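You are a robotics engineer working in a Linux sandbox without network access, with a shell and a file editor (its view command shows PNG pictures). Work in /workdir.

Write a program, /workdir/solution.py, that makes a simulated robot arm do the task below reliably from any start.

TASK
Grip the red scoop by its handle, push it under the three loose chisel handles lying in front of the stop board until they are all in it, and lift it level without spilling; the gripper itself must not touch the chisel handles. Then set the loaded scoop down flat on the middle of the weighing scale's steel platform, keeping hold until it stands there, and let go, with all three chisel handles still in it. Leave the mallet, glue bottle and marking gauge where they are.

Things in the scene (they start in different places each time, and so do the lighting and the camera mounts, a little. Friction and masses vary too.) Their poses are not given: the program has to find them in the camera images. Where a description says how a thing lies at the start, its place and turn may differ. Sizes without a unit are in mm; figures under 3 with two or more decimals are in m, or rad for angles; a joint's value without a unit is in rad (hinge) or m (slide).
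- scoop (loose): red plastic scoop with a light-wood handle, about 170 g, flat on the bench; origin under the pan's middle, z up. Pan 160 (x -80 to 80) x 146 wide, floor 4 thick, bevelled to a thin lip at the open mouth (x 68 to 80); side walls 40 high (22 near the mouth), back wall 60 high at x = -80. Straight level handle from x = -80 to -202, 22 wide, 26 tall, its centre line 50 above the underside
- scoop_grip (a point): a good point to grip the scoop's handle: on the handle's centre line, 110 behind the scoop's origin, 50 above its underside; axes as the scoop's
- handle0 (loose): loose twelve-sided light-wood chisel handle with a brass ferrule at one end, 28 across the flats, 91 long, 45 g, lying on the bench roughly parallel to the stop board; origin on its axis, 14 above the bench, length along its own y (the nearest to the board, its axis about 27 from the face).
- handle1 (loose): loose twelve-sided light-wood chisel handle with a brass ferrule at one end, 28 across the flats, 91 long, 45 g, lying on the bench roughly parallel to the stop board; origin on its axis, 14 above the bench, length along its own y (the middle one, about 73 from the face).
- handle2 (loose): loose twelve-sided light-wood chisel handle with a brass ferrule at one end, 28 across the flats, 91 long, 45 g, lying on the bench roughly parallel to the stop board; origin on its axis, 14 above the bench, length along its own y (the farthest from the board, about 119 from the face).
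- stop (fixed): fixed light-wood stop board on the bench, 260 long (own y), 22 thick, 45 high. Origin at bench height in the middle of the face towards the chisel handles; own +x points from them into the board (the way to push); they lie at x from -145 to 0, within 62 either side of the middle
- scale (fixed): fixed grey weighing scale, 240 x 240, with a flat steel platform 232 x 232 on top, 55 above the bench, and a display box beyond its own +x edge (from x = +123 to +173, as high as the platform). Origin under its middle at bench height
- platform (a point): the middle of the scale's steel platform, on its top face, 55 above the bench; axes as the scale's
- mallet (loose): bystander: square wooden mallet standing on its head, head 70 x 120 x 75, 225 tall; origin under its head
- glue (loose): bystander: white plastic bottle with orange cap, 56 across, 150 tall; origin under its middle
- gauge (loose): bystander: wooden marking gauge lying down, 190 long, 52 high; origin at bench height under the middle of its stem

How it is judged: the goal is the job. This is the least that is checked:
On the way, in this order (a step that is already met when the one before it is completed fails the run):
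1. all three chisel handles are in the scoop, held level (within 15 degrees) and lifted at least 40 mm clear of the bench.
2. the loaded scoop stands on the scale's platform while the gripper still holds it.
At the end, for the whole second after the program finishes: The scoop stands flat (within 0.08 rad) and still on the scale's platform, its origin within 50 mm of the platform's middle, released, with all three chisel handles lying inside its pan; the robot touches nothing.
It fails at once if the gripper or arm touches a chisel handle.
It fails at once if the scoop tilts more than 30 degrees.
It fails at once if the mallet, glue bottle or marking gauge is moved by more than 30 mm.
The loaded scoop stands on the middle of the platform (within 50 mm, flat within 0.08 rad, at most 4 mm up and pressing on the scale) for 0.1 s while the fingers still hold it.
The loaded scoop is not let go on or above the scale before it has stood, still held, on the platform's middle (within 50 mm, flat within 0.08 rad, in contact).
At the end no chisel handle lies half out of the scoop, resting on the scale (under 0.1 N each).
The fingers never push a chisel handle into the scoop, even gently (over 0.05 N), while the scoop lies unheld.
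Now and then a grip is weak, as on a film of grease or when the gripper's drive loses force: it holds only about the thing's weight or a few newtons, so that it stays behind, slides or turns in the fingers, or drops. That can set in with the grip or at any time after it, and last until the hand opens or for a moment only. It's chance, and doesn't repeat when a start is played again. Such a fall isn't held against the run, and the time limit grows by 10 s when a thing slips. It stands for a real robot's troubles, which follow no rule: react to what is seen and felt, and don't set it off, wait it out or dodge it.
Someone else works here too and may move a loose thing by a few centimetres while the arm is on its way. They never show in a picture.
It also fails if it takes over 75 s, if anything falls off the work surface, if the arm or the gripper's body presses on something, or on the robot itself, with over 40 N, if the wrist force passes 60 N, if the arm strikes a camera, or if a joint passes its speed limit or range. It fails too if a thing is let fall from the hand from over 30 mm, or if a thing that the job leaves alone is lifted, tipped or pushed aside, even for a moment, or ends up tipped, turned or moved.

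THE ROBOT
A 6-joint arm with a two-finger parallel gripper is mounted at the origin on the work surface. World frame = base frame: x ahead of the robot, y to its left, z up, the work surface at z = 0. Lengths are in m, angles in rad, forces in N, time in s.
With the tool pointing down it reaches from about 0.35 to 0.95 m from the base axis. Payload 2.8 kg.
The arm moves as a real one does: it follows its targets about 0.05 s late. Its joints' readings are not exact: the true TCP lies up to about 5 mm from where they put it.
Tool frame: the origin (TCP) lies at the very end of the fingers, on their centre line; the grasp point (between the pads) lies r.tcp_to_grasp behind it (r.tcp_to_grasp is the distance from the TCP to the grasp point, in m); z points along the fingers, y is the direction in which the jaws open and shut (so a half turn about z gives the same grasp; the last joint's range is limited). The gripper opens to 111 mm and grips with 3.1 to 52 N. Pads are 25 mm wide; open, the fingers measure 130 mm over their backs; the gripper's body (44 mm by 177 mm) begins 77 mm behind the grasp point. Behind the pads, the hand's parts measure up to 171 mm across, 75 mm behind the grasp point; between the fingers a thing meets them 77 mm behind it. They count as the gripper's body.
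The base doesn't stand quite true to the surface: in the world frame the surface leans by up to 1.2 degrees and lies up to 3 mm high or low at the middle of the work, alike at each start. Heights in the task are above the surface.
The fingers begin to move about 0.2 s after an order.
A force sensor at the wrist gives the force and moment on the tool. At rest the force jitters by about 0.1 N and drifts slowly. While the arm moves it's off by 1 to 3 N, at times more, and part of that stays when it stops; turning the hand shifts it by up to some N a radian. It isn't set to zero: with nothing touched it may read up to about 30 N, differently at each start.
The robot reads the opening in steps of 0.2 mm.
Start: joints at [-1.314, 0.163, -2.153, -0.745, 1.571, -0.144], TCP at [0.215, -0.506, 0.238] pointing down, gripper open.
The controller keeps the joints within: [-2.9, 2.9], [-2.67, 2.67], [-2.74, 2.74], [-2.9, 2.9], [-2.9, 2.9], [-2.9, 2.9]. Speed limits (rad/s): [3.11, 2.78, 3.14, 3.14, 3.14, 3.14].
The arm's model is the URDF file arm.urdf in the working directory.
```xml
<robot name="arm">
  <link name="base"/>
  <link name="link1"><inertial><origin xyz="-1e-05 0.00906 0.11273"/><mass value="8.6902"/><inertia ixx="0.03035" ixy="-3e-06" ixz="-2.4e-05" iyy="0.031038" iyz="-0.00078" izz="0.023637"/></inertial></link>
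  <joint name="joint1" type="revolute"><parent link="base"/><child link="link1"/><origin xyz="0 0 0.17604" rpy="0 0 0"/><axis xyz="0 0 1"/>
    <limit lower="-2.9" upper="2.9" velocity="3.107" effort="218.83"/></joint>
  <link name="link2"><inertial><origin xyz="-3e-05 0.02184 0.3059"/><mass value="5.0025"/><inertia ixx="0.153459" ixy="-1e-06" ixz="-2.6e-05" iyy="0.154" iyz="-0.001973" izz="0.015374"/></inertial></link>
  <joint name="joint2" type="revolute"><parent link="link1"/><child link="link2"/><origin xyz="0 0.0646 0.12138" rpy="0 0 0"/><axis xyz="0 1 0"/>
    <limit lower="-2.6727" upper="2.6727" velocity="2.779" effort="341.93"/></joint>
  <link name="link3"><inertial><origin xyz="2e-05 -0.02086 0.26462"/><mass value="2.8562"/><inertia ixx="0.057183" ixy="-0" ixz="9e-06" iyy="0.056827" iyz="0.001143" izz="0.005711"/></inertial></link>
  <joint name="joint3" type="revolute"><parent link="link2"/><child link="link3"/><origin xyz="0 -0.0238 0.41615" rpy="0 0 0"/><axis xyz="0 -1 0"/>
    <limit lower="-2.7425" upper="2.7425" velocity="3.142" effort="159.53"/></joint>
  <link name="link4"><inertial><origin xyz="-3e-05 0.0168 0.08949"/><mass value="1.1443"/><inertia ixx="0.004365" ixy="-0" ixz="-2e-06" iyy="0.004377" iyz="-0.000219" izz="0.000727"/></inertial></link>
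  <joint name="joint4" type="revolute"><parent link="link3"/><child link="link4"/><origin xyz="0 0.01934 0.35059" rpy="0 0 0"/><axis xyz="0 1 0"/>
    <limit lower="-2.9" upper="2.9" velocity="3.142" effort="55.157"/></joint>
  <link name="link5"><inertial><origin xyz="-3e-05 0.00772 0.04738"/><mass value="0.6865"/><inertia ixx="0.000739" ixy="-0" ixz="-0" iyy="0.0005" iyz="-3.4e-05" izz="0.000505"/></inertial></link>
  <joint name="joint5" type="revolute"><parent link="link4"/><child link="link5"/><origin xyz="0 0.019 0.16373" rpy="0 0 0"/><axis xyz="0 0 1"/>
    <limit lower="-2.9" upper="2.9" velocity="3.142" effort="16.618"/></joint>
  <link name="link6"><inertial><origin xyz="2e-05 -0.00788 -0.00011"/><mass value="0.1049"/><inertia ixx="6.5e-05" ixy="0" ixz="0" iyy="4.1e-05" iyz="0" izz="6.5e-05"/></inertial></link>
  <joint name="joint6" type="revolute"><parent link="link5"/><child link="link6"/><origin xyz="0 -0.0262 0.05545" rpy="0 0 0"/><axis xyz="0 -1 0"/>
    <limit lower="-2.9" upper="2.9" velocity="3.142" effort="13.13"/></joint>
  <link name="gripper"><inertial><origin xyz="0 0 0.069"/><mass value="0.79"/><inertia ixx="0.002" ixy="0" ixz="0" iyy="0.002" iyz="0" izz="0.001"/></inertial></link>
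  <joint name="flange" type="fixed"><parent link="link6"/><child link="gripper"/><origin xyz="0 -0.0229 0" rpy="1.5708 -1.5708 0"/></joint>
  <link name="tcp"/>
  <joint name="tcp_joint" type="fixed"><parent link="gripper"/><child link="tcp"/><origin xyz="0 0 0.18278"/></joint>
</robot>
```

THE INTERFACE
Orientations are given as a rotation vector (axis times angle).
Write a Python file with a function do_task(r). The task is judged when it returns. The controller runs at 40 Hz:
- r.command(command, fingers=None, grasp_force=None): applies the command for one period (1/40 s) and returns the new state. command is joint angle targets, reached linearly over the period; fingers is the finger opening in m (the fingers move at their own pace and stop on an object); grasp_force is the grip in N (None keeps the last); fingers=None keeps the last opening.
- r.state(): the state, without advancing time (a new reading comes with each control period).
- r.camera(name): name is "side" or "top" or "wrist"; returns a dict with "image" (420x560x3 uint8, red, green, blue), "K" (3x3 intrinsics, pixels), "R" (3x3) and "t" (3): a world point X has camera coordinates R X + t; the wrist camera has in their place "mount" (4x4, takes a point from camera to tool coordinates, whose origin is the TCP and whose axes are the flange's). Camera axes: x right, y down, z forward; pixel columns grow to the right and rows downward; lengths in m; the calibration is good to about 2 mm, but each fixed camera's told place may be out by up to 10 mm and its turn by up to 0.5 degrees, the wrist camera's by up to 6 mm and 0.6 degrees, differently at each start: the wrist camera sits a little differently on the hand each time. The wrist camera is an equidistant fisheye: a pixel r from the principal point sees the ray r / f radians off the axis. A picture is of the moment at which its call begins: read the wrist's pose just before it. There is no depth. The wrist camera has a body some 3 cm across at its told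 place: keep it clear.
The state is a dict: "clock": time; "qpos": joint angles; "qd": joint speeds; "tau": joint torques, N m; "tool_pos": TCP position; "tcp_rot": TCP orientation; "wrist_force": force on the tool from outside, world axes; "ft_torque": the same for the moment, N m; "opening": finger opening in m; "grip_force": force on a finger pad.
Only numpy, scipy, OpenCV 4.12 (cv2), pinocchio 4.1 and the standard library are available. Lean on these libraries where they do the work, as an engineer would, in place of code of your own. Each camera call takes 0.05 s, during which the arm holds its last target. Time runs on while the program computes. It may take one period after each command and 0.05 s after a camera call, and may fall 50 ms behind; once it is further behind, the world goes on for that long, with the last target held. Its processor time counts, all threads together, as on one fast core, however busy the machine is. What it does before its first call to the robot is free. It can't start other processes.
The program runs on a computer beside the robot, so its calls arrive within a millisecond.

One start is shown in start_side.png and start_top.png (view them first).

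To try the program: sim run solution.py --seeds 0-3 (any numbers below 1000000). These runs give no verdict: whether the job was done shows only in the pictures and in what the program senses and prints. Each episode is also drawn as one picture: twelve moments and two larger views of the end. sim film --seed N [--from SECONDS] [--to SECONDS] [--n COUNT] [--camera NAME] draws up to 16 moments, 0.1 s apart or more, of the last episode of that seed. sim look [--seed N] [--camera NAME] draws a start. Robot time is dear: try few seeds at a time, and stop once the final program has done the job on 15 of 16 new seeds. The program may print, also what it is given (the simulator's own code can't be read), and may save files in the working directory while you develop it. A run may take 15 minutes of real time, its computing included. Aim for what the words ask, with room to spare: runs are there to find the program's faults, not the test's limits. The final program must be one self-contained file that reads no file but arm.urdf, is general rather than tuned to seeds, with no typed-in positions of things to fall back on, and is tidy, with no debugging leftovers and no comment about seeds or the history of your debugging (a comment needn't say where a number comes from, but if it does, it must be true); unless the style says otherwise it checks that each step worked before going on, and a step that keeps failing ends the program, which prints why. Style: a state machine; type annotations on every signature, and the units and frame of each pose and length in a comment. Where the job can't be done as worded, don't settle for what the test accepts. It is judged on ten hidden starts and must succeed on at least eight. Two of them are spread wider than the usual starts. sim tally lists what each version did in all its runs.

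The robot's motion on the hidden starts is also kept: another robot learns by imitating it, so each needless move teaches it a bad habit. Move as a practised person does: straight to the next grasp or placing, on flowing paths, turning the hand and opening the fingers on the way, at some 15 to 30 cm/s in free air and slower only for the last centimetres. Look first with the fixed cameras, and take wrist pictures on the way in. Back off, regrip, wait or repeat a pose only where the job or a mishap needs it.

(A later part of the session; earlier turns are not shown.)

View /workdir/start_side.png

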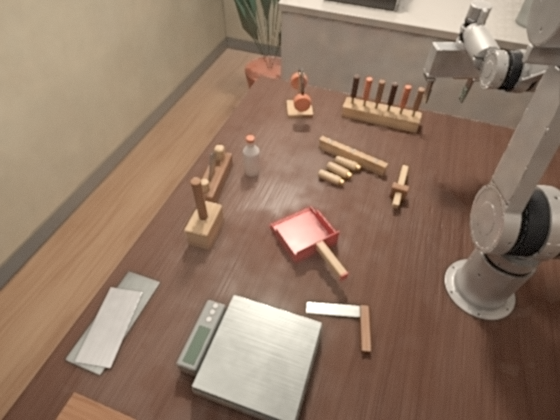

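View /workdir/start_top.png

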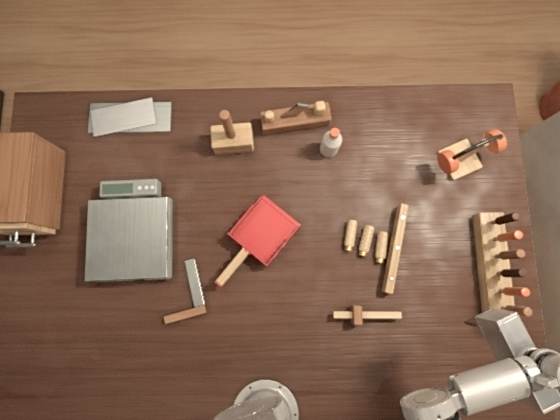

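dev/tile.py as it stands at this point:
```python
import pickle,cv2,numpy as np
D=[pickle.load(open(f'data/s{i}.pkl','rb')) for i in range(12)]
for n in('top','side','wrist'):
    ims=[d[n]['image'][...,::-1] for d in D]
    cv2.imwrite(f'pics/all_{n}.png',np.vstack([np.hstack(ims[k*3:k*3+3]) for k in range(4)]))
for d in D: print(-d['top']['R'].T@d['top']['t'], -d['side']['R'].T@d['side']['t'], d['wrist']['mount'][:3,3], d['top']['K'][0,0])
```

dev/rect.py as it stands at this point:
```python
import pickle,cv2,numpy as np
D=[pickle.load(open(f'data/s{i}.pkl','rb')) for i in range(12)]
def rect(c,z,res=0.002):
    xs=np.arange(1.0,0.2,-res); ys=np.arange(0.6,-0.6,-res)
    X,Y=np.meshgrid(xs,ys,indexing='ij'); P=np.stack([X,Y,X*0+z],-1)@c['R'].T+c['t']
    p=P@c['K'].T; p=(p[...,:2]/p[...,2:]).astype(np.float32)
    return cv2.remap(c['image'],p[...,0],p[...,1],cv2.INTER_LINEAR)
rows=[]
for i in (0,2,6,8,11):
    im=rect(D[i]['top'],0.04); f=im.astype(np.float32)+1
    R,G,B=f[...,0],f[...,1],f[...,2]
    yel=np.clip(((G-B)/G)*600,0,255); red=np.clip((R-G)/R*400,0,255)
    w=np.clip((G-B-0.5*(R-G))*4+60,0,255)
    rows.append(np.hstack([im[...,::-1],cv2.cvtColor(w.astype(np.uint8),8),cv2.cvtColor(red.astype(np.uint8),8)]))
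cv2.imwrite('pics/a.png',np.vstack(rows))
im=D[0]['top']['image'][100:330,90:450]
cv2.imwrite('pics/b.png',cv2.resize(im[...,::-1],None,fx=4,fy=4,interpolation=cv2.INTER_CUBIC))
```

```bash
cd /workdir; mkdir -p src; cat > src/a_head.py <<'E'
"""Scoop up three chisel handles against a stop board and stand the loaded scoop on a scale.

Units: m, rad, N, s. A `Pose` is a 4x4 matrix that takes points from a thing's own frame to the frame
named beside it (the world unless said otherwise). The bench frame is the world frame tipped and raised
so that its plane z = 0 is the bench top. Each thing's own frame is the one in the task's description.
"""
from __future__ import annotations

import os
from dataclasses import dataclass, field
from enum import Enum, auto
from typing import Any, Callable, Iterable, Sequence

import cv2
import numpy as np
import pinocchio as pin
from scipy.ndimage import gaussian_filter1d
from scipy.spatial.transform import Rotation

cv2.setNumThreads(1)

Array = np.ndarray
Pose = np.ndarray
Rect = tuple[float, float, float, float]  # x from, x to, y from, y to; m, in a thing's own frame


# ---------------------------------------------------------------- geometry

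def pose(position: Sequence[float] = (0, 0, 0), rotvec: Sequence[float] = (0, 0, 0)) -> Pose:
    """Pose from a position (m) and a rotation vector (rad), both in the parent frame."""
    matrix = np.eye(4)
    matrix[:3, :3] = pin.exp3(np.asarray(rotvec, float))
    matrix[:3, 3] = position
    return matrix


def planar(x: float, y: float, yaw: float) -> Pose:
    """Pose of a thing lying on its parent frame's plane z = 0 (m, m, rad)."""
    return pose((x, y, 0), (0, 0, yaw))


def flatten(matrix: Pose) -> Array:
    """x, y (m) and yaw (rad) of a pose, in its parent frame."""
    return np.array([matrix[0, 3], matrix[1, 3], np.arctan2(matrix[1, 0], matrix[0, 0])])


def apply(matrix: Pose, points: Array | Sequence[float]) -> Array:
    """Points (m) taken from a pose's own frame to its parent frame."""
    return np.asarray(points) @ matrix[:3, :3].T + matrix[:3, 3]


def wrap(angle: float) -> float:
    """The same angle within half a turn of zero (rad)."""
    return (angle + np.pi) % (2 * np.pi) - np.pi


def box(x0: float, x1: float, y0: float, y1: float, z0: float, z1: float) -> Array:
    """Corners of a box (m, in the frame of the limits)."""
    return np.array([(x, y, z) for x in (x0, x1) for y in (y0, y1) for z in (z0, z1)])


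def rod(radius: float, half_length: float) -> Array:
    """Corners of a twelve-sided rod along y, as high above z = 0 as a chisel handle's axis (m)."""
    turns = (np.arange(12) + 0.5) * np.pi / 6
    return np.array([(radius * np.cos(a), y, CHISEL_RADIUS + radius * np.sin(a))
                     for a in turns for y in (-half_length, half_length)])


inv = np.linalg.inv

E
cat > src/b_vision.py <<'E'
# ---------------------------------------------------------------- the things (m, each in its own frame)

LIP_X = 0.080
PAN_HALF_WIDTH = 0.073
HANDLE_END_X = -0.202
GRIP_POINT = (-0.110, 0.0, 0.050)
CHISEL_RADIUS = 0.014
CHISEL_HALF_LENGTH = 0.0455
BOARD_HALF_LENGTH = 0.130
BOARD_HEIGHT = 0.045
PLATFORM_HEIGHT = 0.055
CHISELS = ("handle0", "handle1", "handle2")
WORK_MIDDLE = (0.55, 0.0, 0.0)  # m, world: the point about which the bench's lean is expressed
WORK_AREA: Rect = (0.15, 1.0, -0.66, 0.66)  # m, bench frame: what the arm can reach


@dataclass(frozen=True)
class Part:
    """A convex piece of a thing, and the colour map in which it stands out (None: it only hides things)."""
    corners: Array  # m, the thing's frame
    colour: str | None


CHISEL_PARTS = [Part(rod(0.0145, 0.032), "wood"), Part(rod(0.009, CHISEL_HALF_LENGTH), "wood")]
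SHAPES: dict[str, list[Part]] = {
    "scoop": [
        Part(np.vstack([box(-0.08, 0.068, -0.073, 0.073, 0, 0.004), box(0.08, 0.08, -0.073, 0.073, 0, 0.0005)]), "red"),
        Part(box(-0.08, -0.076, -0.073, 0.073, 0, 0.060), "red"),
        Part(box(-0.08, 0.040, 0.070, 0.073, 0, 0.040), "red"),
        Part(box(-0.08, 0.040, -0.073, -0.070, 0, 0.040), "red"),
        Part(box(0.040, 0.076, 0.070, 0.073, 0, 0.022), "red"),
        Part(box(0.040, 0.076, -0.073, -0.070, 0, 0.022), "red"),
        Part(box(-0.196, -0.08, -0.011, 0.011, 0.037, 0.063), "wood"),
    ],
    "stop": [Part(box(0, 0.022, -BOARD_HALF_LENGTH, BOARD_HALF_LENGTH, 0, BOARD_HEIGHT), "wood")],
    "scale": [Part(box(-0.12, 0.12, -0.12, 0.12, 0, 0.048), "grey"),
              Part(box(-0.116, 0.116, -0.116, 0.116, 0.048, PLATFORM_HEIGHT), "grey"),
              Part(box(0.118, 0.178, -0.10, 0.10, 0, PLATFORM_HEIGHT), None)],
    **{name: CHISEL_PARTS for name in CHISELS},
}


# ---------------------------------------------------------------- pictures

class Picture:
    """One camera picture, as colour maps in which a material is high and the bench is low."""

    def __init__(self, name: str, shot: dict[str, Array], tool: Pose, robot_parts: list[Array]) -> None:
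        self.name = name
        self.tool = tool  # world, when the picture was taken
        self.robot_parts = robot_parts  # corners of convex pieces of the robot; m, world
        self.intrinsics = shot["K"]
        if name == "wrist":
            self.told = tool @ shot["mount"]  # camera to world, as told
        else:
            self.told = inv(np.block([[shot["R"], shot["t"][:, None]], [np.zeros(3), 1.0]]))
        r, g, b = cv2.split(shot["image"].astype(np.float32))
        yellowness = (g - b) - 0.5 * (r - g)  # glare and shadow on the bench hardly change this
        redness = (r - g) / (r + 10)
        self.maps = {"wood": yellowness / 20, "red": -yellowness / 40, "grey": -redness / 0.15,
                     "orange": (r - b) / 100}

    def project(self, points: Array) -> Array:
        """Pixels of points given in the camera's frame (m)."""
        if self.name == "wrist":
            off_axis = np.maximum(np.hypot(points[..., 0], points[..., 1]), 1e-9)
            scale = np.arctan2(off_axis, points[..., 2]) / off_axis
        else:
            scale = 1 / points[..., 2]
        return points[..., :2] * (scale * self.intrinsics[0, 0])[..., None] + self.intrinsics[:2, 2]

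    def sample(self, colour: str, pixels: Array) -> Array:
        """A colour map's values at a grid of pixels; NaN outside the picture."""
        return cv2.remap(self.maps[colour], pixels.astype(np.float32), None, cv2.INTER_LINEAR,
                         borderMode=cv2.BORDER_CONSTANT, borderValue=np.nan)


def outline(corners: Array) -> Array:
    """Those corners of a convex piece (m, camera frame) that lie on its silhouette, in order round it."""
    rays = (corners[:, :2] / np.maximum(corners[:, 2:], 0.01)).astype(np.float32)
    return corners[cv2.convexHull(rays, returnPoints=False)[:, 0]]


def covered(points: Array, ring: Array, margin: float) -> Array:
    """Which points lie within `margin` (rad) of the silhouette `ring` or inside it (m, camera frame)."""
    rays = ring[:, :2] / np.maximum(ring[:, 2:], 0.01)
    sides = np.roll(rays, -1, axis=0) - rays
    outward = np.column_stack([sides[:, 1], -sides[:, 0]]) / (np.linalg.norm(sides, axis=1)[:, None] + 1e-12)
    seen = points[:, :2] / np.maximum(points[:, 2:], 0.01)
    return (seen @ outward.T - (rays * outward).sum(1)).max(1) < margin


def edge_points(parts: list[Part], to_camera: Pose, hiders: list[Array], focal: float) -> tuple[Array, Array, Array]:
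    """Points on a thing's visible silhouette, the silhouette's direction there (m, the thing's frame), their colours."""
    rings = [outline(apply(to_camera, part.corners)) for part in parts]
    points, directions, owners = [], [], []
    for index, ring in enumerate(rings):
        if parts[index].colour is None:
            continue
        for start, end in zip(ring, np.roll(ring, -1, axis=0)):
            length = focal * np.linalg.norm(start[:2] / start[2] - end[:2] / end[2])  # pixels
            count = min(int(length / 4 + 0.4), 14)
            if count:
                points.append(start + np.outer((np.arange(count) + 0.5) / count, end - start))
                directions += [(end - start) / np.linalg.norm(end - start)] * count
                owners += [index] * count
    points, directions, owners = np.vstack(points), np.array(directions), np.array(owners)
    ahead = points + 0.001 * directions
    step = ahead[:, :2] / ahead[:, 2:] - points[:, :2] / points[:, 2:]
    step /= np.linalg.norm(step, axis=1)[:, None]
    beside = points + np.column_stack([step[:, 1], -step[:, 0], np.zeros(len(step))]) * points[:, 2:] * 1.5 / focal
    keep = points[:, 2] > 0.05
    for index, ring in enumerate(rings):
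        keep &= (owners == index) | ~covered(beside, ring, 0.0)
    for ring in hiders:
        keep &= ~covered(points, ring, 2.5 / focal)
    colours = np.array([part.colour for part in parts])[owners[keep]]
    return apply(inv(to_camera), points[keep]), directions[keep] @ to_camera[:3, :3], colours


def find_edges(picture: Picture, pixels: Array, normals: Array, colours: Array, reach: int) -> tuple[Array, Array]:
    """How far out along each normal the colour ends (pixels, NaN if nowhere), and which were in the picture."""
    steps = np.arange(-reach - 2, reach + 3)
    lines = pixels[:, None] + steps[:, None] * normals[:, None]
    profiles = np.zeros(lines.shape[:2], np.float32)
    for colour in set(colours):
        profiles[colours == colour] = picture.sample(colour, lines[colours == colour])
    in_view = np.isfinite(profiles[:, reach - 1:reach + 6]).all(1)
    fall = np.nan_to_num(-gaussian_filter1d(profiles, 1.2, axis=1, order=1, mode="nearest", radius=3))
    best = np.argmax((fall / (1 + 0.5 * (steps / reach) ** 2))[:, 1:-1], axis=1) + 1
    before, peak, after = (fall[np.arange(len(best)), best + k] for k in (-1, 0, 1))
    offsets = steps[best] + 0.5 * (after - before) / np.maximum(2 * peak - before - after, 1e-6)
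    return np.where((peak > 0.05) & (peak >= before) & (peak >= after), offsets, np.nan), in_view


# ---------------------------------------------------------------- what the robot believes

class Belief:
    """Kalman filter over the things' poses, the bench's lean and the cameras' mounting errors.

    A thing on the bench is (x, y, yaw) in the bench frame. A camera's error is a shift (m) and a turn (rad)
    in its own frame. "held" is the scoop's shift and turn, about its grip point, from the intended hold.
    """

    SPREADS = {
        "top": [0.006] * 3 + [0.005] * 3,
        "side": [0.006] * 3 + [0.005] * 3,
        "wrist": [0.003] * 3 + [0.006] * 3,
        "shake": [0.0008] * 3 + [0.002] * 3,  # the wrist camera's error in one picture alone
        "bench": [0.003, 0.012, 0.012],  # height (m), turns about x and y (rad)
        "held": [0.008, 0.0003, 0.008, 0.003, 0.05, 0.003],  # the jaws fix y, roll and yaw
        **{name: [0.03, 0.03, 0.2] for name in SHAPES},
    }
    EDGE_NOISE = 1.5  # pixels; generous, since neighbouring edge points err together

    def __init__(self, intended_hold: Pose) -> None:
        self.intended_hold = intended_hold  # scoop to tool
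        ends = np.cumsum([len(spread) for spread in self.SPREADS.values()])
        self.slots = {name: np.arange(end - len(spread), end) for (name, spread), end in zip(self.SPREADS.items(), ends)}
        self.mean = np.zeros(ends[-1])
        self.covariance = np.diag(np.concatenate(list(self.SPREADS.values())) ** 2)
        self.placed: set[str] = set()
        self.holding = False

    def __getitem__(self, name: str) -> Array:
        return self.mean[self.slots[name]]

    def forget(self, name: str, value: Array | float = 0.0, spread: Sequence[float] | None = None) -> None:
        """Start afresh on one entry, from a rough value."""
        slot = self.slots[name]
        self.mean[slot] = value
        self.covariance[slot, :] = self.covariance[:, slot] = 0
        self.covariance[slot, slot] = np.square(self.SPREADS[name] if spread is None else spread)
        if name in SHAPES:
            self.placed.add(name)

    def bench(self) -> Pose:
        """Bench frame to world."""
        height, about_x, about_y = self["bench"]
        return pose(np.add(WORK_MIDDLE, (0, 0, height)), (about_x, about_y, 0)) @ pose(np.negative(WORK_MIDDLE))

    def hold(self) -> Pose:
        """Scoop to tool, while it is held."""
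        shift, turn = np.split(self["held"], 2)
        return self.intended_hold @ pose(GRIP_POINT + shift, turn) @ pose(np.negative(GRIP_POINT))

    def thing(self, name: str, tool: Pose) -> Pose:
        """A thing's frame to world, with the tool at the given world pose."""
        if name == "scoop" and self.holding:
            return tool @ self.hold()
        return self.bench() @ planar(*self[name])

    def camera(self, picture: Picture) -> Pose:
        """Camera frame to world."""
        error = self[picture.name] + (self["shake"] if picture.name == "wrist" else 0)
        return picture.told @ pose(error[:3], error[3:])

    def relative(self, picture: Picture, name: str) -> Pose:
        """A thing's frame to the camera's."""
        return inv(self.camera(picture)) @ self.thing(name, picture.tool)

    def hiders(self, picture: Picture, names: Iterable[str]) -> list[Array]:
        """Silhouettes (m, camera frame) of the robot and of the named things."""
        to_camera = inv(self.camera(picture))
        pieces = [apply(to_camera, corners) for corners in picture.robot_parts]
        for name in names:
            relative = self.relative(picture, name)
            pieces += [apply(relative, part.corners) for part in SHAPES[name]]
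        return [outline(piece) for piece in pieces if piece[:, 2].max() > 0.02]

    def _sensitivity(self, picture: Picture, name: str) -> Array:
        """Derivative by the state of the thing's shift (m) and turn (rad) in the camera's frame."""
        own = ["held"] if name == "scoop" and self.holding else ["bench", name]
        back = inv(self.relative(picture, name))
        jacobian = np.zeros((6, len(self.mean)))
        for index in np.concatenate([self.slots[entry] for entry in [picture.name, "shake", *own]]):
            self.mean[index] += 1e-6
            change = self.relative(picture, name) @ back
            self.mean[index] -= 1e-6
            jacobian[:, index] = np.r_[change[:3, 3], change[2, 1], change[0, 2], change[1, 0]] / 1e-6
        return jacobian

    def fit(self, picture: Picture, name: str, reach: int, needed: float = 0.6) -> bool:
        """Fit a thing's silhouette to the picture, searching `reach` pixels to either side of it.

        The belief changes only if at least the share `needed` of the silhouette in view then lies on edges.
        """
        focal = picture.intrinsics[0, 0]
        others = [other for other in self.placed if other != name and not (name == "scoop" and other in CHISELS)]
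        hiders = self.hiders(picture, others)
        prior, information = self.mean.copy(), inv(self.covariance)
        reaches = [reach, reach, max(reach // 2, 3), max(reach // 4, 3), 3, 3]
        for round_number, reach in enumerate(reaches):
            relative = self.relative(picture, name)
            if relative[2, 3] < 0.1:
                break
            if round_number % 3 == 0:
                points, directions, colours = edge_points(SHAPES[name], relative, hiders, focal)
                sensitivity = self._sensitivity(picture, name)
            if len(points) < 8:
                break
            seen = apply(relative, points)
            pixels = picture.project(seen)
            slopes = np.stack([picture.project(seen + 1e-5 * axis) - pixels for axis in np.eye(3)], axis=2) / 1e-5
            along = np.einsum("nij,nj->ni", slopes, directions @ relative[:3, :3].T)
            normals = np.column_stack([along[:, 1], -along[:, 0]]) / np.linalg.norm(along, axis=1)[:, None]
            offsets, in_view = find_edges(picture, pixels, normals, colours, reach)
            found = np.isfinite(offsets)
            if found.sum() < 8:
                break
            by_shift = np.einsum("ni,nij->nj", normals, slopes)[found]
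            jacobian = np.hstack([by_shift, np.cross(seen[found], by_shift)]) @ sensitivity
            step = np.zeros(len(prior))
            for tolerance in (reach, reach / 2, max(reach / 5, 1.0)):
                weights = (1 + ((offsets[found] - jacobian @ step) / tolerance) ** 2) ** -2 / self.EDGE_NOISE ** 2
                posterior = information + jacobian.T @ (jacobian * weights[:, None])
                step = np.linalg.solve(posterior, jacobian.T @ (weights * offsets[found]) + information @ (prior - self.mean))
            self.mean += step
        else:
            if (np.abs(offsets[in_view]) < 1.5).sum() >= max(needed * in_view.sum(), 8):
                self.covariance = inv(posterior)
                return True
        self.mean = prior
        return False


# ---------------------------------------------------------------- searching the bench

class Plan:
    """A grid over a level plane, onto which pictures are laid so that things can be searched for by shape."""

    def __init__(self, belief: Belief, area: Rect, cell: float, frame: Pose | None = None) -> None:
        self.belief = belief
        self.cell = cell  # m
        self.frame = belief.bench() if frame is None else frame  # the grid's frame to world
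        self.x, self.y = np.meshgrid(np.arange(area[0], area[1], cell), np.arange(area[2], area[3], cell))

    def _points(self, picture: Picture, height: float) -> Array:
        """The grid's points at a height (m, grid frame), in the camera's frame."""
        to_camera = inv(self.belief.camera(picture)) @ self.frame
        return apply(to_camera, np.dstack([self.x, self.y, np.full_like(self.x, height)]))

    def lay(self, picture: Picture, colour: str, height: float) -> Array:
        """A colour map as seen on the plane at a height (m, grid frame); NaN where out of view."""
        return picture.sample(colour, picture.project(self._points(picture, height)))

    def mask(self, picture: Picture, colour: str, height: float) -> Array:
        """From 0 to 1, how clearly each cell at a height (m, grid frame) has the colour rather than the bench's."""
        values = self.lay(picture, colour, height)
        return np.nan_to_num(np.clip((values - np.nanmedian(values[::3, ::3]) - 0.25) / 0.5, 0, 1))

    def within(self, where: Array, rect: Rect) -> Array:
        """Which cells lie in a rectangle of a thing at `where` (x, y, yaw in the grid's frame)."""
        return inside(self.x - where[0], self.y - where[1], where[2], rect)

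    def search(self, mask: Array, pattern: Sequence[tuple[Rect, float]], yaws: Array) -> tuple[Array, float]:
        """The place (x, y, yaw in the grid's frame) with the highest weighted sum of the mask's means over rectangles."""
        half = int(max(np.hypot(np.abs(rect[:2]).max(), np.abs(rect[2:]).max()) for rect, _ in pattern) / self.cell) + 1
        x, y = np.meshgrid(*[np.arange(-half, half + 1) * self.cell] * 2)
        best, best_score = np.zeros(3), -np.inf
        for yaw in yaws:
            shapes = [(inside(x, y, yaw, rect), weight) for rect, weight in pattern]
            kernel = sum(shape * (weight / shape.sum()) for shape, weight in shapes).astype(np.float32)
            _, score, _, (column, row) = cv2.minMaxLoc(cv2.filter2D(mask, -1, kernel, borderType=cv2.BORDER_CONSTANT))
            if score > best_score:
                best, best_score = np.array([self.x[row, column], self.y[row, column], yaw]), score
        return best, best_score


def inside(x: Array, y: Array, yaw: float, rect: Rect) -> Array:
    """Which points (m, from a thing's origin, parent axes) lie in a rectangle of the thing turned by `yaw`."""
    along, across = x * np.cos(yaw) + y * np.sin(yaw), y * np.cos(yaw) - x * np.sin(yaw)
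    return (along >= rect[0]) & (along <= rect[1]) & (across >= rect[2]) & (across <= rect[3])


def grown(rect: Rect, margin: float) -> Rect:
    """A rectangle with a margin (m) all round."""
    return rect[0] - margin, rect[1] + margin, rect[2] - margin, rect[3] + margin


def solid(rect: Rect, margin: float) -> list[tuple[Rect, float]]:
    """Pattern that scores the mean in a rectangle less the mean in a band (m) round it."""
    outer = grown(rect, margin)
    area, outer_area = ((r[1] - r[0]) * (r[3] - r[2]) for r in (rect, outer))
    band = outer_area - area
    return [(rect, 1 + area / band), (outer, -outer_area / band)]


def turns(span: float, step: float) -> Array:
    """Yaws (rad) over a span, both given in degrees."""
    return np.radians(np.arange(-span / 2, span / 2, step))


FOOTPRINTS: dict[str, Rect] = {
    "pan": (-LIP_X, LIP_X, -PAN_HALF_WIDTH, PAN_HALF_WIDTH),
    "grip": (HANDLE_END_X, -LIP_X, -0.011, 0.011),
    "chisel": (-CHISEL_RADIUS, CHISEL_RADIUS, -CHISEL_HALF_LENGTH, CHISEL_HALF_LENGTH),
    "stop": (0.0, 0.022, -BOARD_HALF_LENGTH, BOARD_HALF_LENGTH),
    "heap": (-0.145, 0.0, -0.062, 0.062),
    "scale": (-0.12, 0.12, -0.12, 0.12),
    "display": (0.123, 0.173, -0.09, 0.09),
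    "mallet": (-0.035, 0.035, -0.06, 0.06),
    "glue": (-0.028, 0.028, -0.028, 0.028),
    "gauge": (-0.095, 0.095, -0.011, 0.011),
}


class Failure(Exception):
    """A step did not work and cannot be made to."""


def require(what: str, found: tuple[Array, float], least: float) -> Array:
    """The place from a search, provided that its score is convincing."""
    if found[1] < least:
        raise Failure(f"cannot find the {what} (match {found[1]:.2f})")
    return found[0]


def search_scoop(belief: Belief, picture: Picture, area: Rect) -> tuple[Array, float]:
    """Rough place of the scoop (bench frame): a red pan, then the side on which its handle is."""
    plan = Plan(belief, area, 0.008)
    pan, score = plan.search(plan.mask(picture, "red", 0.025), solid(FOOTPRINTS["pan"], 0.025), turns(90, 7.5))
    wood = plan.mask(picture, "wood", GRIP_POINT[2])
    sides = [pan + (0, 0, quarter * np.pi / 2) for quarter in (-1, 0, 1, 2)]
    handles = [wood[plan.within(side, grown(FOOTPRINTS["grip"], 0.004))].sum() for side in sides]
    return sides[int(np.argmax(handles))], score


def search_stop(belief: Belief, top: Picture) -> Array:
    """Rough place of the stop board (bench frame), facing the side on which the chisel handles lie."""
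    plan = Plan(belief, WORK_AREA, 0.006)
    wood = plan.mask(top, "wood", 0.035)
    bar = (-0.013, 0.013, -BOARD_HALF_LENGTH, BOARD_HALF_LENGTH)
    flanks = [((side * 0.035 - 0.012, side * 0.035 + 0.012, end * 0.1 - 0.035, end * 0.1 + 0.035), -0.25)
              for side in (-1, 1) for end in (-1, 1)]
    ends = [((-0.013, 0.013, end * 0.145 - 0.012, end * 0.145 + 0.012), -0.15) for end in (-1, 1)]
    heaps = [((side * 0.085 - 0.06, side * 0.085 + 0.06, -0.04, 0.04), 0.3) for side in (-1, 1)]
    middle = require("stop board", plan.search(wood, [(bar, 1.0), *flanks, *ends, *heaps], turns(180, 5)), 0.5)
    faces = [flatten(planar(*middle) @ planar(0, 0, yaw) @ planar(-0.011, 0, 0)) for yaw in (0, np.pi)]
    return max(faces, key=lambda face: wood[plan.within(face, FOOTPRINTS["heap"])].sum())


def search_scale(belief: Belief, top: Picture, side: Picture) -> Array:
    """Rough place of the scale (bench frame): a grey square in both pictures, with the display beside it."""
    plan = Plan(belief, WORK_AREA, 0.01)
    grey = 0.6 * plan.mask(top, "grey", PLATFORM_HEIGHT) + 0.4 * plan.mask(side, "grey", PLATFORM_HEIGHT)
    square = require("scale", plan.search(grey, solid(FOOTPRINTS["scale"], 0.03), turns(90, 5)), 0.3)
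    green = plan.mask(top, "wood", PLATFORM_HEIGHT) * plan.mask(top, "grey", PLATFORM_HEIGHT)
    sides = [square + (0, 0, quarter * np.pi / 2) for quarter in (-1, 0, 1, 2)]
    return max(sides, key=lambda where: (grey + green)[plan.within(where, FOOTPRINTS["display"])].sum())


def search_chisels(belief: Belief, picture: Picture, area: Rect, count: int, span: float) -> list[Array]:
    """Rough places (bench frame) of up to `count` chisel handles on the bench.

    `area` is in the stop board's frame, and `span` (degrees) is the range of turns tried about the board's.
    """
    plan = Plan(belief, area, 0.004, belief.thing("stop", picture.tool))
    wood = plan.mask(picture, "wood", CHISEL_RADIUS)
    wood[plan.hidden(picture, CHISEL_RADIUS, ["stop", "scoop", "scale"])] = 0
    places = []
    for _ in range(count):
        body = (-0.012, 0.012, -0.043, 0.043)
        where, score = plan.search(wood, [(body, 1.0), *[(r, 0.5 * w) for r, w in solid(body, 0.008)]], turns(span, 6))
        if score < 0.55:
            break
        wood[plan.within(where, grown(FOOTPRINTS["chisel"], 0.003))] = 0
        places.append(flatten(planar(*belief["stop"]) @ planar(*where)))
    return places


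def search_bystanders(belief: Belief, top: Picture, side: Picture) -> dict[str, Array]:
    """Places (bench frame) of the mallet, the glue bottle and the marking gauge."""
    plan = Plan(belief, WORK_AREA, 0.007)
    free = ~(plan.within(belief["stop"], (-0.15, 0.04, -0.14, 0.14)) | plan.within(belief["scale"], (-0.13, 0.18, -0.13, 0.13))
             | plan.within(belief["scoop"], grown(FOOTPRINTS["grip"], 0.015)))

    def both(colour: str, height: float) -> Array:
        return np.minimum(plan.mask(top, colour, height), plan.mask(side, colour, height)) * free

    head = (both("wood", 0.03) + both("wood", 0.07)) / 2
    mallet = require("mallet", plan.search(head, solid(FOOTPRINTS["mallet"], 0.025), turns(180, 15)), 0.25)
    cap = cv2.dilate(both("orange", 0.142), np.ones((7, 7), np.uint8))
    bottle = np.minimum(both("grey", 0.04), both("grey", 0.09)) * cap
    glue = require("glue bottle", plan.search(bottle, [(grown(FOOTPRINTS["glue"], -0.006), 1.0)], np.zeros(1)), 0.2)
    stem = plan.mask(top, "wood", 0.03) * (free & ~plan.within(mallet, grown(FOOTPRINTS["mallet"], 0.03)))
    gauge = require("marking gauge", plan.search(stem, solid(FOOTPRINTS["gauge"], 0.025), turns(180, 7.5)), 0.25)
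    return {"mallet": mallet, "glue": glue, "gauge": gauge}

E
python - <<'E'
p='/workdir/src/b_vision.py'
s=open(p).read()
s=s.replace('''    def within(self, where''','''    def hidden(self, picture: Picture, height: float, names: Iterable[str]) -> Array:
        """Which cells at a height (m, grid frame) the robot or the named things cover in the picture."""
        points = self._points(picture, height).reshape(-1, 3)
        rings = self.belief.hiders(picture, names)
        return np.any([covered(points, ring, 0.003) for ring in rings], axis=0).reshape(self.x.shape)

    def within(self, where''')
open(p,'w').write(s)
E
cat > dev/draw.py <<'E'
import cv2,numpy as np
def overlay(S,b,pic,img,names,k=2,extra=None):
    im=cv2.resize(img[...,::-1].copy(),None,fx=k,fy=k,interpolation=cv2.INTER_CUBIC)
    for n in names:
        rel=b.relative(pic,n)
        if rel[2,3]<0.1: continue
        try: p,_,_=S.edge_points(S.SHAPES[n],rel,b.hiders(pic,[o for o in names if o!=n and not (n=='scoop' and o in S.CHISELS)]),pic.intrinsics[0,0])
        except Exception as e: continue
        for u in pic.project(S.apply(rel,p)): cv2.circle(im,tuple(np.round((u+.5)*k-.5).astype(int).tolist()),1,(255,255,0),-1)
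    C=np.linalg.inv(b.camera(pic))
    for ring in b.hiders(pic,[]):
        pts=np.vstack([np.linspace(a,c,10) for a,c in zip(ring,np.roll(ring,-1,0))])
        cv2.polylines(im,[np.clip(pic.project(pts)*k,-5000,5000).astype(np.int32)],True,(255,0,255),1)
    for n,w in (extra or {}).items():
        r=S.FOOTPRINTS[n]; P=S.box(*r,0,0)[[0,2,6,4]]
        cv2.polylines(im,[(pic.project(S.apply(C@b.bench()@S.planar(*w),P))*k).astype(np.int32)],True,(0,255,0),1)
    return im
E
cat > dev/t1.py <<'E'
import sys,pickle,time,numpy as np,cv2
sys.path[:0]=['.','dev']
open('dev/vis.py','w').write(open('src/a_head.py').read()+open('src/b_vision.py').read())
import vis as S, draw
np.set_printoptions(precision=3,suppress=True,linewidth=200)
_r=S.require
def req(w,f,l): print(w,round(f[1],2),end='; '); return f[0]
S.require=req
T=[];Sd=[]
for i in range(12):
    d=pickle.load(open(f'data/s{i}.pkl','rb')); t0=time.process_time()
    b=S.Belief(np.eye(4)); top,side=[S.Picture(n,d[n],np.eye(4),[]) for n in('top','side')]
    b.forget('scoop',req('scoop',S.search_scoop(b,top,S.WORK_AREA),0)); b.forget('stop',S.search_stop(b,top)); b.forget('scale',S.search_scale(b,top,side))
    ok=[b.fit(top,n,5) for n in('scoop','scale','stop')]
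    ch=S.search_chisels(b,top,(-0.21,0.02,-0.14,0.14),3,48)
    for n,c in zip(S.CHISELS,ch): b.forget(n,c)
    ok+=[b.fit(top,n,3) for n in S.CHISELS[:len(ch)]]
    ok+=[b.fit(side,n,r) for n,r in(('scoop',12),('scale',8),('stop',5))]
    by=S.search_bystanders(b,top,side)
    print('\n',i,ok,round(time.process_time()-t0,2),b['bench'],b['stop'],[S.flatten(S.inv(S.planar(*b['stop']))@S.planar(*b[n])) for n in S.CHISELS])
    T.append(draw.overlay(S,b,top,d['top']['image'],b.placed,2,by)[160:700,160:900]); Sd.append(draw.overlay(S,b,side,d['side']['image'],b.placed,2,by)[230:830,240:900])
cv2.imwrite('pics/a.png',np.vstack([np.hstack(T[k*3:k*3+3]) for k in range(4)]))
cv2.imwrite('pics/b.png',np.vstack([np.hstack(Sd[k*3:k*3+3]) for k in range(2)]))
E
python dev/t1.py
```

View /workdir/pics/a.png

View /workdir/pics/b.png

```text
scoop 0.85; stop board 0.84; scale 0.67; mallet 0.49; glue bottle 0.44; marking gauge 0.7; 
 0 [True, True, True, False, True, True, True, True, True] 1.82 [-0.001 -0.003  0.003] [ 0.529 -0.455 -1.994] [array([-0.124, -0.011, -0.109]), array([-0.026,  0.009,  0.039]), array([-0.074,  0.009, -0.115])]
scoop 0.86; stop board 1.19; scale 0.74; mallet 0.72; glue bottle 0.02; marking gauge 0.65; 
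 1 [True, True, True, False, False, False, False, True, True] 1.74 [-0.001 -0.007  0.002] [ 0.669 -0.24  -0.972] [array([-0.087, -0.004,  0.   ]), array([-0.135,  0.016,  0.   ]), array([-0.043,  0.004,  0.   ])]
scoop 0.85; stop board 1.13; scale 0.63; mallet 0.6; glue bottle 0.17; marking gauge 0.69; 
 2 [True, True, True, True, True, True, True, True, True] 1.97 [-0.001  0.002 -0.003] [ 0.582 -0.305 -1.753] [array([-0.077, -0.002, -0.077]), array([-0.123,  0.006, -0.003]), array([-0.027,  0.006, -0.119])]
scoop 0.88; stop board 1.12; scale 0.7; mallet 0.65; glue bottle 0.47; marking gauge 0.74; 
 3 [True, True, True, True, True, True, True, True, True] 1.98 [-0.001 -0.011 -0.001] [ 0.482 -0.289 -1.665] [array([-0.123,  0.003,  0.097]), array([-0.075, -0.005,  0.027]), array([-0.032, -0.001, -0.049])]
scoop 0.88; stop board 0.95; scale 0.77; mallet 0.55; glue bottle 0.45; marking gauge 0.72; 
 4 [True, True, True, True, True, True, False, True, False] 1.79 [-0.003 -0.015  0.003] [ 0.593 -0.28  -1.854] [array([-0.121,  0.01 , -0.068]), array([-0.029,  0.002, -0.1  ]), array([-0.073,  0.002, -0.057])]
scoop 0.81; stop board 1.13; scale 0.68; mallet 0.72; glue bottle 0.43; marking gauge 0.64; 
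 5 [True, True, True, True, True, False, True, True, True] 1.52 [-0.001 -0.011  0.011] [ 0.631 -0.298 -1.657] [array([-0.122,  0.014,  0.101]), array([-0.076,  0.009, -0.035]), array([-0.032, -0.003, -0.105])]
scoop 0.87; stop board 0.68; scale 0.7; mallet 0.6; glue bottle 0.27; marking gauge 0.66; 
 6 [True, True, False, True, True, False] 1.57 [-0.002 -0.009 -0.003] [ 0.408 -0.653  1.571] [array([ 0.653,  0.408, -1.571]), array([ 0.653,  0.408, -1.571]), array([ 0.653,  0.408, -1.571])]
scoop 0.87; stop board 1.15; scale 0.7; mallet 0.64; glue bottle 0.23; marking gauge 0.8; 
 7 [True, True, True, False, False, False, True, True, True] 1.83 [-0.001 -0.011  0.002] [ 0.535 -0.379 -2.083] [array([-0.123,  0.002,  0.001]), array([-0.075, -0.01 , -0.104]), array([-0.031,  0.01 ,  0.001])]
scoop 0.87; stop board 0.99; scale 0.71; mallet 0.59; glue bottle 0.09; marking gauge 0.85; 
 8 [True, True, False, False, True, True, True, True, False] 1.64 [ 0.    -0.005  0.   ] [ 0.45  -0.313 -1.571] [array([-0.078, -0.004, -0.105]), array([-0.021, -0.008, -0.076]), array([-0.118, -0.012, -0.082])]
scoop 0.88; stop board 1.06; scale 0.67; mallet 0.59; glue bottle 0.02; marking gauge 0.63; 
 9 [True, True, True, True, True, True, True, True, True] 2.1 [-0.002  0.006  0.002] [ 0.635 -0.293 -1.611] [array([-0.077,  0.003, -0.079]), array([-0.125,  0.011,  0.085]), array([-0.027,  0.011,  0.085])]
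scoop 0.89; stop board 1.15; scale 0.64; mallet 0.67; glue bottle 0.55; marking gauge 0.67; 
 10 [True, True, True, True, False, False, True, True, True] 1.55 [-0.002 -0.005 -0.004] [ 0.591 -0.31  -1.62 ] [array([-0.076,  0.017, -0.032]), array([-0.124,  0.009,  0.101]), array([-0.032, -0.003, -0.004])]
scoop 0.88; stop board 0.98; scale 0.69; mallet 0.61; glue bottle 0.33; marking gauge 0.83; 
 11 [True, True, False, False, True, True] 1.64 [-0.001 -0.005  0.001] [ 0.423 -0.639 -1.561] [array([-0.643, -0.417,  1.561]), array([-0.643, -0.417,  1.561]), array([-0.643, -0.417,  1.561])]
```

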